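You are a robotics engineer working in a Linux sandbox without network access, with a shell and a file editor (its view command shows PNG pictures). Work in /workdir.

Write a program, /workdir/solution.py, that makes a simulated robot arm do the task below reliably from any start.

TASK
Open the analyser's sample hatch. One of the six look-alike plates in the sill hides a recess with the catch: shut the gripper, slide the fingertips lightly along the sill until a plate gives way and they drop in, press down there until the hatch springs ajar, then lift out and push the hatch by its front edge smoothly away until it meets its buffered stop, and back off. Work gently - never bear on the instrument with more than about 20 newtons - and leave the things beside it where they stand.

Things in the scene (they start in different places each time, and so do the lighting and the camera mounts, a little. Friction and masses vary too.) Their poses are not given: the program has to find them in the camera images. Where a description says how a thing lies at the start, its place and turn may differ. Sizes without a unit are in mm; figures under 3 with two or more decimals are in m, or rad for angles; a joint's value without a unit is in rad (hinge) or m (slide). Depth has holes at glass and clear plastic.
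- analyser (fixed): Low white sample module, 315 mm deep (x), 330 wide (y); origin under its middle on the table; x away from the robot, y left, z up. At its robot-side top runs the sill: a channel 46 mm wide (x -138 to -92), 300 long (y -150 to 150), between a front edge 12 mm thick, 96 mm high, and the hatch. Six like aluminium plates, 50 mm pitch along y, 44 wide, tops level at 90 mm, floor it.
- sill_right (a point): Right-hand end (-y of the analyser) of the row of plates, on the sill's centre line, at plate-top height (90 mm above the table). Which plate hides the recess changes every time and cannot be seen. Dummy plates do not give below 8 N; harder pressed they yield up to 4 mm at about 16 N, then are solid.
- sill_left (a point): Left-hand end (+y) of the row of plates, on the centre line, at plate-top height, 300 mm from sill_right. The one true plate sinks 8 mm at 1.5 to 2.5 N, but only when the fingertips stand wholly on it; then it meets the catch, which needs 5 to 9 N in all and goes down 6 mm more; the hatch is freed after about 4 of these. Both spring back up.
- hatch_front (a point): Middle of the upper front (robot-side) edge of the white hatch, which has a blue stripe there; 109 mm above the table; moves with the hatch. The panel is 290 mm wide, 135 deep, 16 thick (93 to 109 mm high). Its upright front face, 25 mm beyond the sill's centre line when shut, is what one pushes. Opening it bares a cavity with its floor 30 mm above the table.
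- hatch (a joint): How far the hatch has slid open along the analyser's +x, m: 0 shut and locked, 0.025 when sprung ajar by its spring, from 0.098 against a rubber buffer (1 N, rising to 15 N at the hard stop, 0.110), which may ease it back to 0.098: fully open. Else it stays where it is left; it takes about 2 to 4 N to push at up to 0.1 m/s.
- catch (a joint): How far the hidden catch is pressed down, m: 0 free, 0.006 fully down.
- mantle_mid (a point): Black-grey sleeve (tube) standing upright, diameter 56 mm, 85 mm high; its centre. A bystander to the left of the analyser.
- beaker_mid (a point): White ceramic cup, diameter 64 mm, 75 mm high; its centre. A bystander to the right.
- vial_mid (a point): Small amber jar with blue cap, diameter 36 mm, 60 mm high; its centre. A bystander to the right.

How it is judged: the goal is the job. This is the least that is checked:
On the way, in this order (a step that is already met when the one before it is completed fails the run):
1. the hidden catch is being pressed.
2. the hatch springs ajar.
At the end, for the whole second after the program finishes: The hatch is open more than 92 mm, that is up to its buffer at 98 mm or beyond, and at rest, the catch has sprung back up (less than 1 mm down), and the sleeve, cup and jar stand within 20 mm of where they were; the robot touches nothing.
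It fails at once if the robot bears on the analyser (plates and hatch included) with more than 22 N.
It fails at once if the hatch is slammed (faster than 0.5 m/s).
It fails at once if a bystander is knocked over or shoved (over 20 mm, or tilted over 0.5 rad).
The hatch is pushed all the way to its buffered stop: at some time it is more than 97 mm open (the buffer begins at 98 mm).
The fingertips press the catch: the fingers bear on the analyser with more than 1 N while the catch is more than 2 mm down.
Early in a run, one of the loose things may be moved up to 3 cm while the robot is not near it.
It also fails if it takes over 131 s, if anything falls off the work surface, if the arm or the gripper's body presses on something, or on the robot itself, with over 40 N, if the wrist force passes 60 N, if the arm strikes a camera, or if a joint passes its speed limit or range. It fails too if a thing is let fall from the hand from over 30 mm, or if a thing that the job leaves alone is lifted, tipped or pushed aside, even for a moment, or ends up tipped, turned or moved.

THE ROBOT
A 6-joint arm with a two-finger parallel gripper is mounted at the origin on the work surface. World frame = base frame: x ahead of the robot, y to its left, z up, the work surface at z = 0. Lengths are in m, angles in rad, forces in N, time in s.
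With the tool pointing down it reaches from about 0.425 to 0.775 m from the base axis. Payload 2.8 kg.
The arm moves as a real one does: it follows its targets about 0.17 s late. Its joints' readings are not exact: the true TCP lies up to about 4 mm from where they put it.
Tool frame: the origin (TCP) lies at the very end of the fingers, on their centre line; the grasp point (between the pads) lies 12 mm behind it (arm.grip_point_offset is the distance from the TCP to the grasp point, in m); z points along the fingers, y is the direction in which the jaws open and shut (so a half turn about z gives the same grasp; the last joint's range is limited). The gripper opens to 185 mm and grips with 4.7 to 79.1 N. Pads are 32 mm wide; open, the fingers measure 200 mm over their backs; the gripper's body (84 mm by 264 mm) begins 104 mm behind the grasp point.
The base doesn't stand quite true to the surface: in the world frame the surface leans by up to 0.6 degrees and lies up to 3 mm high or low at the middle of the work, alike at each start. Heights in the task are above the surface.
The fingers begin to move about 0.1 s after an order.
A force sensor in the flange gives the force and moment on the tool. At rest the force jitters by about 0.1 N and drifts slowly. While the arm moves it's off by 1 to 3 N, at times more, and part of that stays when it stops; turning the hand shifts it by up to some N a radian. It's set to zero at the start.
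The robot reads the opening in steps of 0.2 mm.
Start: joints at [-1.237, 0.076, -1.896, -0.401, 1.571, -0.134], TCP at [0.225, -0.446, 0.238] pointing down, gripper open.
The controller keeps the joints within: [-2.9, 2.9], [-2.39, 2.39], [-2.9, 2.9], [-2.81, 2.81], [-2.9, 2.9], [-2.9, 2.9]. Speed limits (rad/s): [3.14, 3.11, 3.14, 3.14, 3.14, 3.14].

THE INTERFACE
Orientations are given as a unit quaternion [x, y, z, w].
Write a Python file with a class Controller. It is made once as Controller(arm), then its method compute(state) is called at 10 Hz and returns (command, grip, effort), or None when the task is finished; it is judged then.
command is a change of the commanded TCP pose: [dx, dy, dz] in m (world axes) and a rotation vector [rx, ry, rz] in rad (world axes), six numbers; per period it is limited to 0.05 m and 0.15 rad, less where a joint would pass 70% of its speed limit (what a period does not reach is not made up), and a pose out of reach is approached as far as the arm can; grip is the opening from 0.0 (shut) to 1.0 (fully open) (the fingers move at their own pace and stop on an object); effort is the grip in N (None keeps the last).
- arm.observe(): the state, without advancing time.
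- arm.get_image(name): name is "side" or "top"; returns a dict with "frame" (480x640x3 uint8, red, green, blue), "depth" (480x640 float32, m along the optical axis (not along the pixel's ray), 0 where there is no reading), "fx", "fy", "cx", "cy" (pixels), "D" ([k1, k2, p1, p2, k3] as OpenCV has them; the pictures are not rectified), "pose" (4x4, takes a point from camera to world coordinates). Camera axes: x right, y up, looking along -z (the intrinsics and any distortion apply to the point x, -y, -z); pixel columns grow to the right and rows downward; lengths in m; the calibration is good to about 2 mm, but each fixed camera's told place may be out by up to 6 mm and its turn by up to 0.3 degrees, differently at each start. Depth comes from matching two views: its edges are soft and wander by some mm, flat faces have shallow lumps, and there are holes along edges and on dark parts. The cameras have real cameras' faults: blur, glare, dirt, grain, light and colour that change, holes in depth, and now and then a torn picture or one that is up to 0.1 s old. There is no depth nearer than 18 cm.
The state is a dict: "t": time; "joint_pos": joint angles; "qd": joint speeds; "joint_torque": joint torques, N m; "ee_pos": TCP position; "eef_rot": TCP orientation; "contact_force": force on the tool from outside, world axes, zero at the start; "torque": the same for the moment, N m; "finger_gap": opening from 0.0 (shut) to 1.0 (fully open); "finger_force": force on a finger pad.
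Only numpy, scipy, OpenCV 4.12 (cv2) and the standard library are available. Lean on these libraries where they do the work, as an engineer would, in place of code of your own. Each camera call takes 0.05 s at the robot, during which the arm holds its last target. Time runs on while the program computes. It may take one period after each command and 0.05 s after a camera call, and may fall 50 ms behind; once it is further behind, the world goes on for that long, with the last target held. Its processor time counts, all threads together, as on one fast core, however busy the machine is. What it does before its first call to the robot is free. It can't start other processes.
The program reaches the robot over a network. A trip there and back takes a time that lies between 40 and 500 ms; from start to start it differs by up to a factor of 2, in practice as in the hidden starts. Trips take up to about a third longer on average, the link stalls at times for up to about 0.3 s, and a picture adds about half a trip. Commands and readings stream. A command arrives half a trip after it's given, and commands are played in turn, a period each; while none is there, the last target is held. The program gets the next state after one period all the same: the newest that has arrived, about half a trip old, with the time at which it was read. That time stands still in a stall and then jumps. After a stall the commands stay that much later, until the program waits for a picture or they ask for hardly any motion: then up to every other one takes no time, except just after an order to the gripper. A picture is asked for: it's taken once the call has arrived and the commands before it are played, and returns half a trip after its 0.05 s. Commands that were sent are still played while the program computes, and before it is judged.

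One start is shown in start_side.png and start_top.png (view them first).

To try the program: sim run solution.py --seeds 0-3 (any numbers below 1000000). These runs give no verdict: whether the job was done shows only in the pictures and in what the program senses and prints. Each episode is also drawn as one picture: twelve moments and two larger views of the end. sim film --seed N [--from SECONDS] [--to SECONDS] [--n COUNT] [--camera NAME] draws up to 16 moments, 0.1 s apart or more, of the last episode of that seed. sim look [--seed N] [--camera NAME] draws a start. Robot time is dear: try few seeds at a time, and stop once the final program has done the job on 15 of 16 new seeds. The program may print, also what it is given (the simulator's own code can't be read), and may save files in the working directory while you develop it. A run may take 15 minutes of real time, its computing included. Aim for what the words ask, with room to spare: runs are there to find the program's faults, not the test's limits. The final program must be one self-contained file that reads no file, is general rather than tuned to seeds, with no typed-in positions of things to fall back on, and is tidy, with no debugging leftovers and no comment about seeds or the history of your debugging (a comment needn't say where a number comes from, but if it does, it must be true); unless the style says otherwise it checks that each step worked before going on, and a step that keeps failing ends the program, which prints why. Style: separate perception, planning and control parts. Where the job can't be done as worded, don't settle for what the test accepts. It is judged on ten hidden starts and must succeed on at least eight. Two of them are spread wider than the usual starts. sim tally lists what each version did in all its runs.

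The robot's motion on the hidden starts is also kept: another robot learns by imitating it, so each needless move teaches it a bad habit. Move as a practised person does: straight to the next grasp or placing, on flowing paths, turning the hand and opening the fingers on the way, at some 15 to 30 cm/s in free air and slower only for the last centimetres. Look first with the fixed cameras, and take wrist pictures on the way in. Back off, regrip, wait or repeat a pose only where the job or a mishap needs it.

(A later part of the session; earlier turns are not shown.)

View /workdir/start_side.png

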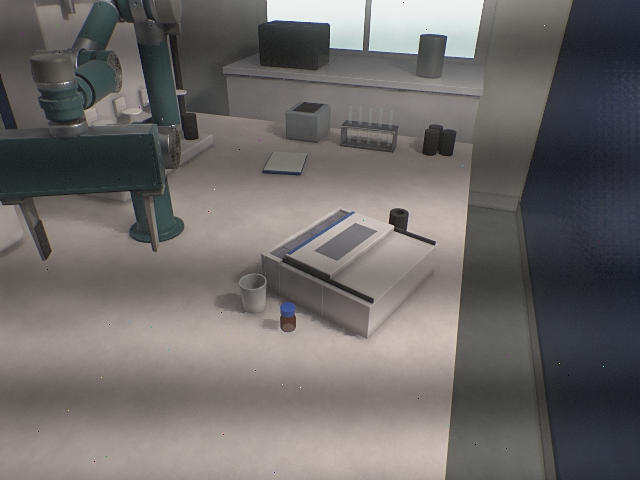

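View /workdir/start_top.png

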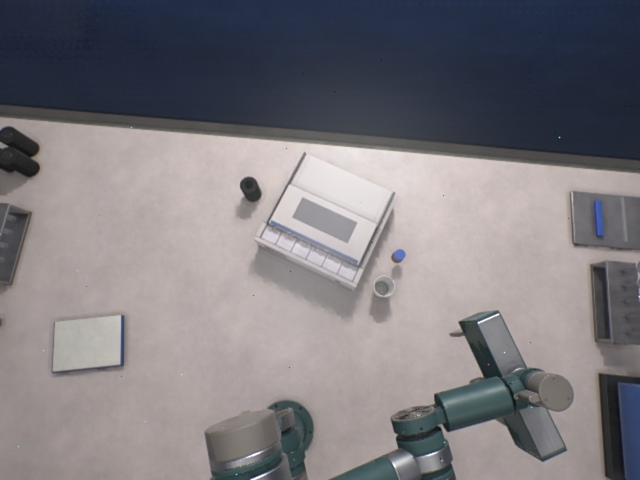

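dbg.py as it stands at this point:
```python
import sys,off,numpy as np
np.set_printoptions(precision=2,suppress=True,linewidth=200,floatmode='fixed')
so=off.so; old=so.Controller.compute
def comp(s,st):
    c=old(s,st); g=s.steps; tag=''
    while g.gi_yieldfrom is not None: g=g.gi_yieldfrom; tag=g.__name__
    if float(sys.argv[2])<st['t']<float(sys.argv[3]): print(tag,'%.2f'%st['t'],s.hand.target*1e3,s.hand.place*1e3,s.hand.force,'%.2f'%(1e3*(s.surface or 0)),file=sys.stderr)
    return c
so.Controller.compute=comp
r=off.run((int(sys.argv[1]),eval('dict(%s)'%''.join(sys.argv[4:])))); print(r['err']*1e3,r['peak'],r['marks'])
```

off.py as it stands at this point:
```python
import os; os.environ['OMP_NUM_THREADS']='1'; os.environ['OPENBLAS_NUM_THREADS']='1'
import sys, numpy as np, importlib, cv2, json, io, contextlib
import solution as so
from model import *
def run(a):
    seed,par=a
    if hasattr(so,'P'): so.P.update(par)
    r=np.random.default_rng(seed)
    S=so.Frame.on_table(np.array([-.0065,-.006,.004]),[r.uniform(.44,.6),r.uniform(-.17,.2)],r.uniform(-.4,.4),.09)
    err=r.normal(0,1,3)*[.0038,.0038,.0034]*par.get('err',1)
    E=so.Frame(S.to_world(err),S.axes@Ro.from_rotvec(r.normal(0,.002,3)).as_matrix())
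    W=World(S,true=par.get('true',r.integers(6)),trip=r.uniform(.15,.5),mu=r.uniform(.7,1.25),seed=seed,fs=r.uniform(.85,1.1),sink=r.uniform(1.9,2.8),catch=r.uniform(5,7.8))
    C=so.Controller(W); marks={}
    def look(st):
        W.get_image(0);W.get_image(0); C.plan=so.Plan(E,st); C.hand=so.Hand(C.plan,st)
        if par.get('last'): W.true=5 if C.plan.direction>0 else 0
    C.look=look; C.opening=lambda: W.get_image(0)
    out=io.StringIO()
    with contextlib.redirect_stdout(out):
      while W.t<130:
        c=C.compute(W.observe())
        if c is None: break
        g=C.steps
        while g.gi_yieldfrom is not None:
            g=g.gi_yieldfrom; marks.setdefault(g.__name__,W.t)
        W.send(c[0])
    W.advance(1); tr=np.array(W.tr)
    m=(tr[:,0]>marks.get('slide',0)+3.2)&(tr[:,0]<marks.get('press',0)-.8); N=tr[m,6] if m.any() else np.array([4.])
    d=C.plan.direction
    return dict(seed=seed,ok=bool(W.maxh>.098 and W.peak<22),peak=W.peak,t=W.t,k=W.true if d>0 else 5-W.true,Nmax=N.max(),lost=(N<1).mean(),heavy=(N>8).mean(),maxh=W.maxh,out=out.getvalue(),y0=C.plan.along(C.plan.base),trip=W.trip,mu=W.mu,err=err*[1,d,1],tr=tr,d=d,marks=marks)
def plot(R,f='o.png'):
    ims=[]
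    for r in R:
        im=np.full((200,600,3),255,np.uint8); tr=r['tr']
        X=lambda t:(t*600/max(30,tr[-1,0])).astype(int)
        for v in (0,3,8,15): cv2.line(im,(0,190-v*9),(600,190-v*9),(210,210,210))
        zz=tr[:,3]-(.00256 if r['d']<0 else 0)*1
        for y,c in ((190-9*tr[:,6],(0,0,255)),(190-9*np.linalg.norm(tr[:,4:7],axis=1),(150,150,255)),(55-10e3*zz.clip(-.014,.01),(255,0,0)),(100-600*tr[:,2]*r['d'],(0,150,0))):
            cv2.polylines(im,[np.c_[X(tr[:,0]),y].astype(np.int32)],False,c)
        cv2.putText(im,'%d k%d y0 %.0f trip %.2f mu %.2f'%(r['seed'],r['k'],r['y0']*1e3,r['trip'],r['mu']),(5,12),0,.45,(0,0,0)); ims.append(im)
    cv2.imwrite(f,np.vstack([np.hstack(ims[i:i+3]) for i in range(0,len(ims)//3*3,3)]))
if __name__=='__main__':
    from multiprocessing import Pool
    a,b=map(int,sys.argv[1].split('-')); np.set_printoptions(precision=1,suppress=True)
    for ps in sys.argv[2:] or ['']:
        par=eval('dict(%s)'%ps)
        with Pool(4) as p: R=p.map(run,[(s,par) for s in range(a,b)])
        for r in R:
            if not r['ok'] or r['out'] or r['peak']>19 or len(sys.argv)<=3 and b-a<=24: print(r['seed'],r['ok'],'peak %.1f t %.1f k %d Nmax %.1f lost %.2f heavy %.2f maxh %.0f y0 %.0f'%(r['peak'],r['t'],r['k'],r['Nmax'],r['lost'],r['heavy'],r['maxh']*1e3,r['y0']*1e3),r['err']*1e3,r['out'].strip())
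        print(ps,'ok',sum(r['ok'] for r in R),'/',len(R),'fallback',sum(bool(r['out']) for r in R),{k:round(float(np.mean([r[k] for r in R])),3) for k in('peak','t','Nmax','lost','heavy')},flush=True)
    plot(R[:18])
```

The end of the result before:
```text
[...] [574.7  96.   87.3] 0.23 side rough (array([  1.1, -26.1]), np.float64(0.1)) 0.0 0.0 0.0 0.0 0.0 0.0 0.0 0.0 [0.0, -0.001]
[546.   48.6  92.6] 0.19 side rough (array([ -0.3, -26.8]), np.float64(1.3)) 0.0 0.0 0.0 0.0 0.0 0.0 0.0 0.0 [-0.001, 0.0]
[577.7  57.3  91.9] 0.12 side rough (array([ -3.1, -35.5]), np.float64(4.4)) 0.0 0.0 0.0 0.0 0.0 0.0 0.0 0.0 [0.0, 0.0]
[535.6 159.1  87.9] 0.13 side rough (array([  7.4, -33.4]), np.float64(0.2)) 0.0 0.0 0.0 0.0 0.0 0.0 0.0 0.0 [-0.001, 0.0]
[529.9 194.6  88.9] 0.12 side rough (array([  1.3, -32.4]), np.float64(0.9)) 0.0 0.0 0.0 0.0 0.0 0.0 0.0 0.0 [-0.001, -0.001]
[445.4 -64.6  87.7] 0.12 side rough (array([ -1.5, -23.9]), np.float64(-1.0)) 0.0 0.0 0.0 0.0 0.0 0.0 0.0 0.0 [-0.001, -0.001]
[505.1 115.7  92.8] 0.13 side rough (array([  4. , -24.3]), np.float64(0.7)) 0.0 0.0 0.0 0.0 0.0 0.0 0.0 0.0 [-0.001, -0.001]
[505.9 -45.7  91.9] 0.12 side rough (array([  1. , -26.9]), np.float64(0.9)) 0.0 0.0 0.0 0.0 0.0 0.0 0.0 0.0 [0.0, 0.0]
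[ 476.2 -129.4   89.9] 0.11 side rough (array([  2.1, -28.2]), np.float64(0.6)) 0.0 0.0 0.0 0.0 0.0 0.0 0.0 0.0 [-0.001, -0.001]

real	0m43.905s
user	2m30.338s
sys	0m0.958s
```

```bash
cd /workdir; python3 - <<'E'
s=open('off.py').read()
s=s.replace("    err=r.normal","    if par.get('mid'):\n        xy=S.origin[:2]; S=so.Frame.on_table(np.array([-.0065,-.006,.004]),xy,np.arctan2(xy[1],xy[0])+r.uniform(-.12,.12),.09)\n    err=r.normal")
s=s.replace("    if hasattr(so,'P'): so.P.update(par)","    if hasattr(so,'P'): so.P.update(P0); so.P.update(par)").replace("def run(a):","P0=dict(getattr(so,'P',{}))\ndef run(a):")
s=s.replace("if not r['ok'] or r['out'] or r['peak']>19 or len(sys.argv)<=3 and b-a<=24","if not r['ok'] or r['peak']>19 or len(sys.argv)<=3 and (r['out'] or b-a<=24)")
open('off.py','w').write(s)
E
python3 off.py 0-18 mid=1,last=1; python3 dbg.py 64 9.5 17 2>&1
```

View /workdir/o.png

```text
0 True peak 14.2 t 33.4 k 5 Nmax 5.3 lost 0.00 heavy 0.00 maxh 106 y0 66 [-2.  -1.4  4.4] 
1 True peak 14.4 t 34.0 k 5 Nmax 6.2 lost 0.00 heavy 0.00 maxh 107 y0 58 [ 3.4  1.7 -1.8] 
2 True peak 15.4 t 36.3 k 5 Nmax 11.2 lost 0.13 heavy 0.10 maxh 106 y0 52 [ 6.8 -4.3 -1.1] The hatch is not free yet; trying the plates one by one.
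3 True peak 14.9 t 34.6 k 5 Nmax 9.5 lost 0.17 heavy 0.14 maxh 107 y0 14 [-1.7 -0.8 -6.9] 
4 True peak 14.7 t 35.7 k 5 Nmax 6.7 lost 0.00 heavy 0.00 maxh 107 y0 59 [-6.2  0.  -2.1] 
5 True peak 14.9 t 33.7 k 5 Nmax 6.0 lost 0.00 heavy 0.00 maxh 107 y0 28 [ 4.3 -0.4 -1.9] 
6 True peak 15.1 t 37.5 k 5 Nmax 5.6 lost 0.00 heavy 0.00 maxh 107 y0 13 [-4.8  0.5  3.4] 
7 True peak 14.3 t 33.6 k 5 Nmax 5.6 lost 0.00 heavy 0.00 maxh 107 y0 34 [-1.7  3.8  0.2] 
8 True peak 14.8 t 35.0 k 5 Nmax 8.0 lost 0.04 heavy 0.01 maxh 107 y0 39 [-8.8 -0.7 -3.3] 
9 True peak 13.1 t 31.5 k 5 Nmax 7.3 lost 0.00 heavy 0.00 maxh 106 y0 40 [ 4.3 -1.7  1.5] 
10 True peak 14.5 t 36.1 k 5 Nmax 7.9 lost 0.00 heavy 0.00 maxh 107 y0 51 [-0.9 -0.5  2.9] 
11 True peak 14.9 t 33.8 k 5 Nmax 10.0 lost 0.05 heavy 0.09 maxh 107 y0 51 [-1.1  2.   1.9] 
12 True peak 14.9 t 34.0 k 5 Nmax 9.1 lost 0.09 heavy 0.04 maxh 107 y0 33 [ 6.2  4.6 -2.1] 
13 True peak 14.8 t 39.2 k 5 Nmax 6.3 lost 0.00 heavy 0.00 maxh 107 y0 34 [ 5.  -1.5  6.2] 
14 True peak 14.1 t 31.5 k 5 Nmax 7.8 lost 0.01 heavy 0.00 maxh 106 y0 44 [-1.3  4.7  0.1] 
15 True peak 15.4 t 37.2 k 5 Nmax 6.0 lost 0.00 heavy 0.00 maxh 108 y0 58 [1.5 2.  1.8] 
16 True peak 14.4 t 34.3 k 5 Nmax 5.6 lost 0.00 heavy 0.00 maxh 107 y0 18 [6.9 1.5 1.9] 
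17 True peak 14.1 t 33.9 k 5 Nmax 6.7 lost 0.00 heavy 0.00 maxh 106 y0 18 [-7.2 -0.1 -2.8] 
mid=1,last=1 ok 18 / 18 fallback 1 {'peak': 14.594, 't': 34.726, 'Nmax': 7.267, 'lost': 0.028, 'heavy': 0.021}
slide 9.52 [  2.00 137.40  -1.03] [  2.54 137.96  -4.66] [-6.85 -3.70  9.33] -4.03
slide 9.62 [  2.00 136.20  -1.12] [  2.56 137.97  -4.99] [-7.41 -4.05 10.42] -4.03
slide 9.70 [  2.00 134.40  -1.28] [  2.57 137.98  -5.27] [-7.74 -4.39 10.61] -4.03
slide 9.82 [  2.00 132.60  -1.54] [  2.58 137.99  -5.44] [-7.84 -4.15 10.83] -4.03
slide 9.90 [  2.00 130.80  -1.79] [  2.22 137.79  -5.42] [-0.49 -0.24 10.89] -4.03
slide 10.02 [  2.00 129.00  -2.04] [  2.13 137.74  -4.66] [1.52 0.90 9.93] -4.03
slide 10.12 [  2.00 127.20  -2.29] [  2.10 137.72  -4.30] [2.10 1.26 9.21] -4.03
slide 10.20 [  2.00 125.40  -2.56] [  2.10 137.71  -4.08] [1.81 1.14 6.16] -4.05
slide 10.32 [  2.00 123.60  -2.82] [  2.05 137.54  -3.84] [-0.41  0.40 -0.07] -4.05
slide 10.42 [  2.00 121.80  -3.07] [  2.13 136.20  -3.30] [-0.25  0.25 -0.11] -4.05
slide 10.50 [  2.00 120.00  -3.32] [  1.94 134.58  -3.15] [-0.04  0.08 -0.29] -4.05
slide 10.62 [  2.00 118.20  -3.57] [  1.35 131.86  -3.36] [ 0.01  0.13 -0.13] -4.05
slide 10.72 [  2.00 116.40  -3.82] [  1.00 129.70  -3.58] [-0.14 -0.18 -0.32] -4.05
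slide 10.82 [  2.00 114.60  -4.08] [  1.15 127.86  -3.49] [-0.10  0.16 -0.11] -4.05
slide 10.92 [  2.00 112.80  -4.33] [  1.40 126.11  -3.40] [ 0.20  0.08 -0.20] -4.05
slide 11.00 [  2.00 111.00  -4.58] [  1.58 124.73  -3.38] [-0.10  0.06 -0.19] -4.05
slide 11.10 [  2.00 109.20  -4.83] [  1.75 122.99  -3.42] [ 0.17  0.22 -0.78] -4.05
slide 11.22 [  2.00 107.40  -4.88] [  1.88 120.90  -3.56] [-0.05 -0.07 -0.09] -4.05
slide 11.30 [  2.00 105.60  -4.93] [  1.93 119.50  -3.69] [ 0.04  0.02 -0.17] -4.05
slide 11.42 [  2.00 103.80  -4.97] [  1.98 117.39  -3.92] [ 0.21 -0.16 -0.13] -4.05
slide 11.50 [  2.00 102.00  -5.01] [  2.05 116.03  -3.99] [-0.36  0.65  0.63] -4.05
slide 11.60 [  2.00 100.20  -5.04] [  2.18 114.40  -4.01] [-0.05  1.81  1.27] -4.05
slide 11.70 [ 2.00 98.40 -5.07] [  2.31 112.76  -4.04] [-0.37  2.40  1.96] -4.05
slide 11.80 [ 2.00 96.60 -5.09] [  2.43 111.12  -4.06] [-0.14  3.35  3.15] -4.06
slide 11.92 [ 2.00 94.80 -5.12] [  2.51 109.08  -4.07] [0.03 3.78 3.11] -4.07
slide 12.00 [ 2.00 93.00 -5.13] [  2.54 107.69  -4.08] [-0.13  3.51  3.39] -4.08
slide 12.10 [ 2.00 91.20 -5.15] [  2.57 105.95  -4.09] [-0.10  3.65  3.47] -4.09
slide 12.22 [ 2.00 89.40 -5.17] [  2.60 103.85  -4.09] [0.00 3.55 3.14] -4.09
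slide 12.32 [ 2.00 87.60 -5.18] [  2.61 102.09  -4.10] [-0.25  3.92  3.72] -4.10
slide 12.42 [ 2.00 85.80 -5.20] [  2.63 100.32  -4.10] [-0.24  4.01  3.77] -4.10
slide 12.50 [ 2.00 84.00 -5.21] [ 2.64 98.90 -4.11] [0.04 3.91 3.41] -4.11
slide 12.60 [ 2.00 82.20 -5.23] [ 2.65 97.12 -4.11] [-0.03  4.02  3.43] -4.11
slide 12.72 [ 2.00 80.40 -5.26] [ 2.55 94.70 -4.38] [0.15 1.08 1.16] -4.11
follow 12.80 [ 2.00 80.96 -5.26] [ 2.32 92.62 -4.99] [0.01 1.27 0.97] -4.11
follow 12.90 [ 2.00 82.65 -5.26] [ 2.21 90.54 -5.26] [-0.15  1.37  0.82] -4.11
follow 13.04 [ 2.00 84.34 -5.26] [ 2.19 87.93 -5.35] [-0.08  1.33  1.13] -4.11
follow 13.10 [ 2.00 84.91 -5.26] [ 2.19 86.84 -5.36] [-0.52  1.14  1.04] -4.11
press 13.20 [ 2.00 84.91 -6.46] [ 2.20 85.04 -5.36] [0.16 0.81 1.01] -4.11
press 13.30 [ 2.00 84.91 -7.66] [ 2.22 83.24 -5.36] [-0.04  1.20  0.76] -4.11
press 13.40 [ 2.00 84.91 -8.37] [ 2.23 81.60 -5.37] [-0.25  1.30  1.00] -4.11
press 13.50 [ 2.00 84.91 -8.38] [ 2.23 81.12 -5.38] [-0.05  1.57  1.08] -4.11
press 13.62 [ 2.00 84.91 -8.38] [ 2.23 81.12 -5.38] [-0.03  1.52  1.07] -4.11
press 13.72 [ 2.00 84.91 -8.38] [ 2.13 81.26 -5.37] [ 0.66 -0.36  0.94] -4.11
press 13.74 [ 2.00 84.91 -8.38] [ 2.08 81.34 -5.37] [ 0.50 -0.99  1.08] -4.11
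press 13.74 [ 2.00 84.91 -8.38] [ 2.08 81.34 -5.37] [ 0.50 -0.99  1.08] -4.11
press 14.04 [ 2.00 84.91 -9.58] [ 1.61 83.06 -6.97] [ 0.49 -1.21  1.30] -4.11
press 14.12 [  2.00  84.91 -11.08] [ 1.57 83.29 -7.77] [ 0.42 -1.39  1.35] -4.11
press 14.22 [  2.00  84.91 -12.58] [ 1.63 83.56 -8.29] [-0.64 -1.61  1.28] -4.11
press 14.34 [  2.00  84.91 -14.08] [ 1.78 83.83 -8.53] [-0.82 -1.26  1.44] -4.11
press 14.42 [  2.00  84.91 -15.58] [ 1.88 83.97 -8.58] [-0.78 -1.22  1.00] -4.11
press 14.52 [  2.00  84.91 -17.08] [ 2.00 84.09 -8.59] [-0.99 -1.45  1.30] -4.11
press 14.60 [  2.00  84.91 -17.31] [ 2.08 84.16 -8.58] [-1.30 -1.01  1.44] -4.11
press 14.70 [  2.00  84.91 -17.31] [ 2.32 84.31 -8.86] [-1.34 -0.88  1.47] -4.11
press 14.82 [  2.00  84.91 -17.31] [ 2.92 84.63 -9.54] [-1.74 -0.54  1.46] -4.11
press 14.90 [  2.00  84.91 -17.31] [  3.41  84.91 -10.11] [-1.58 -0.98  1.74] -4.11
press 15.00 [  2.00  84.91 -17.31] [  4.05  85.28 -10.88] [-1.61 -0.81  1.67] -4.11
press 15.10 [  2.00  84.91 -17.31] [  4.29  85.44 -12.09] [-0.99 -1.26  3.96] -4.11
press 15.22 [  2.00  84.91 -17.31] [  4.48  85.53 -13.31] [-4.97 -2.94  7.77] -4.11
press 15.32 [  2.00  84.91 -17.31] [  4.48  85.54 -14.12] [-5.35 -3.12  7.91] -4.11
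press 15.42 [  2.00  84.91 -17.31] [  4.48  85.54 -14.49] [-5.15 -2.92  8.03] -4.11
press 15.52 [  2.00  84.91 -17.37] [  4.48  85.54 -14.66] [-5.20 -3.04  7.89] -4.11
press 15.60 [  2.00  84.91 -17.37] [  4.48  85.54 -14.72] [-5.34 -3.02  8.35] -4.11
press 15.72 [  2.00  84.91 -17.43] [  4.48  85.54 -14.76] [-5.18 -3.52  8.07] -4.11
press 15.80 [  2.00  84.91 -17.43] [  4.48  85.54 -14.77] [-5.33 -3.28  8.19] -4.11
press 15.92 [  2.00  84.91 -17.43] [  4.48  85.54 -14.77] [-5.27 -3.20  8.39] -4.11
press 16.02 [  2.00  84.91 -17.49] [  4.48  85.54 -14.78] [-5.31 -2.72  8.06] -4.11
press 16.10 [  2.00  84.91 -17.49] [  4.48  85.54 -14.78] [-5.30 -3.17  8.32] -4.11
press 16.20 [  2.00  84.91 -17.55] [  4.48  85.54 -14.80] [-5.40 -3.05  7.78] -4.11
press 16.32 [  2.00  84.91 -17.55] [  4.48  85.54 -14.83] [-5.34 -3.29  8.24] -4.11
press 16.40 [  2.00  84.91 -17.61] [  4.48  85.54 -14.85] [-5.28 -3.35  7.94] -4.11
press 16.52 [  2.00  84.91 -17.63] [  4.48  85.55 -14.88] [-5.33 -3.23  8.01] -4.11
press 16.62 [  2.00  84.91 -17.63] [  4.48  85.55 -14.89] [-5.39 -3.29  8.10] -4.11
press 16.72 [  2.00  84.91 -17.69] [  4.49  85.55 -14.92] [-5.05 -3.29  7.92] -4.11
press 16.82 [  2.00  84.91 -17.69] [  4.49  85.55 -14.94] [-5.25 -3.14  8.22] -4.11
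press 16.90 [  2.00  84.91 -17.75] [  4.49  85.55 -14.97] [-5.37 -3.09  7.91] -4.11
press 17.00 [  2.00  84.91 -17.75] [  4.49  85.55 -15.00] [-5.19 -3.07  8.15] -4.11
[ 2.41 -5.13  4.21] 14.276442997079586 {'approach': 0.9899999999999899, 'release_hatch': 4.590000000000018, 'touch_down': 4.590000000000018, 'slide': 9.390000000000274, 'follow': 12.989999999999558, 'press': 13.389999999999478, 'catch_up': 24.880000000003502, 'open_hatch': 30.40750000000633, 'push': 30.40750000000633}
```

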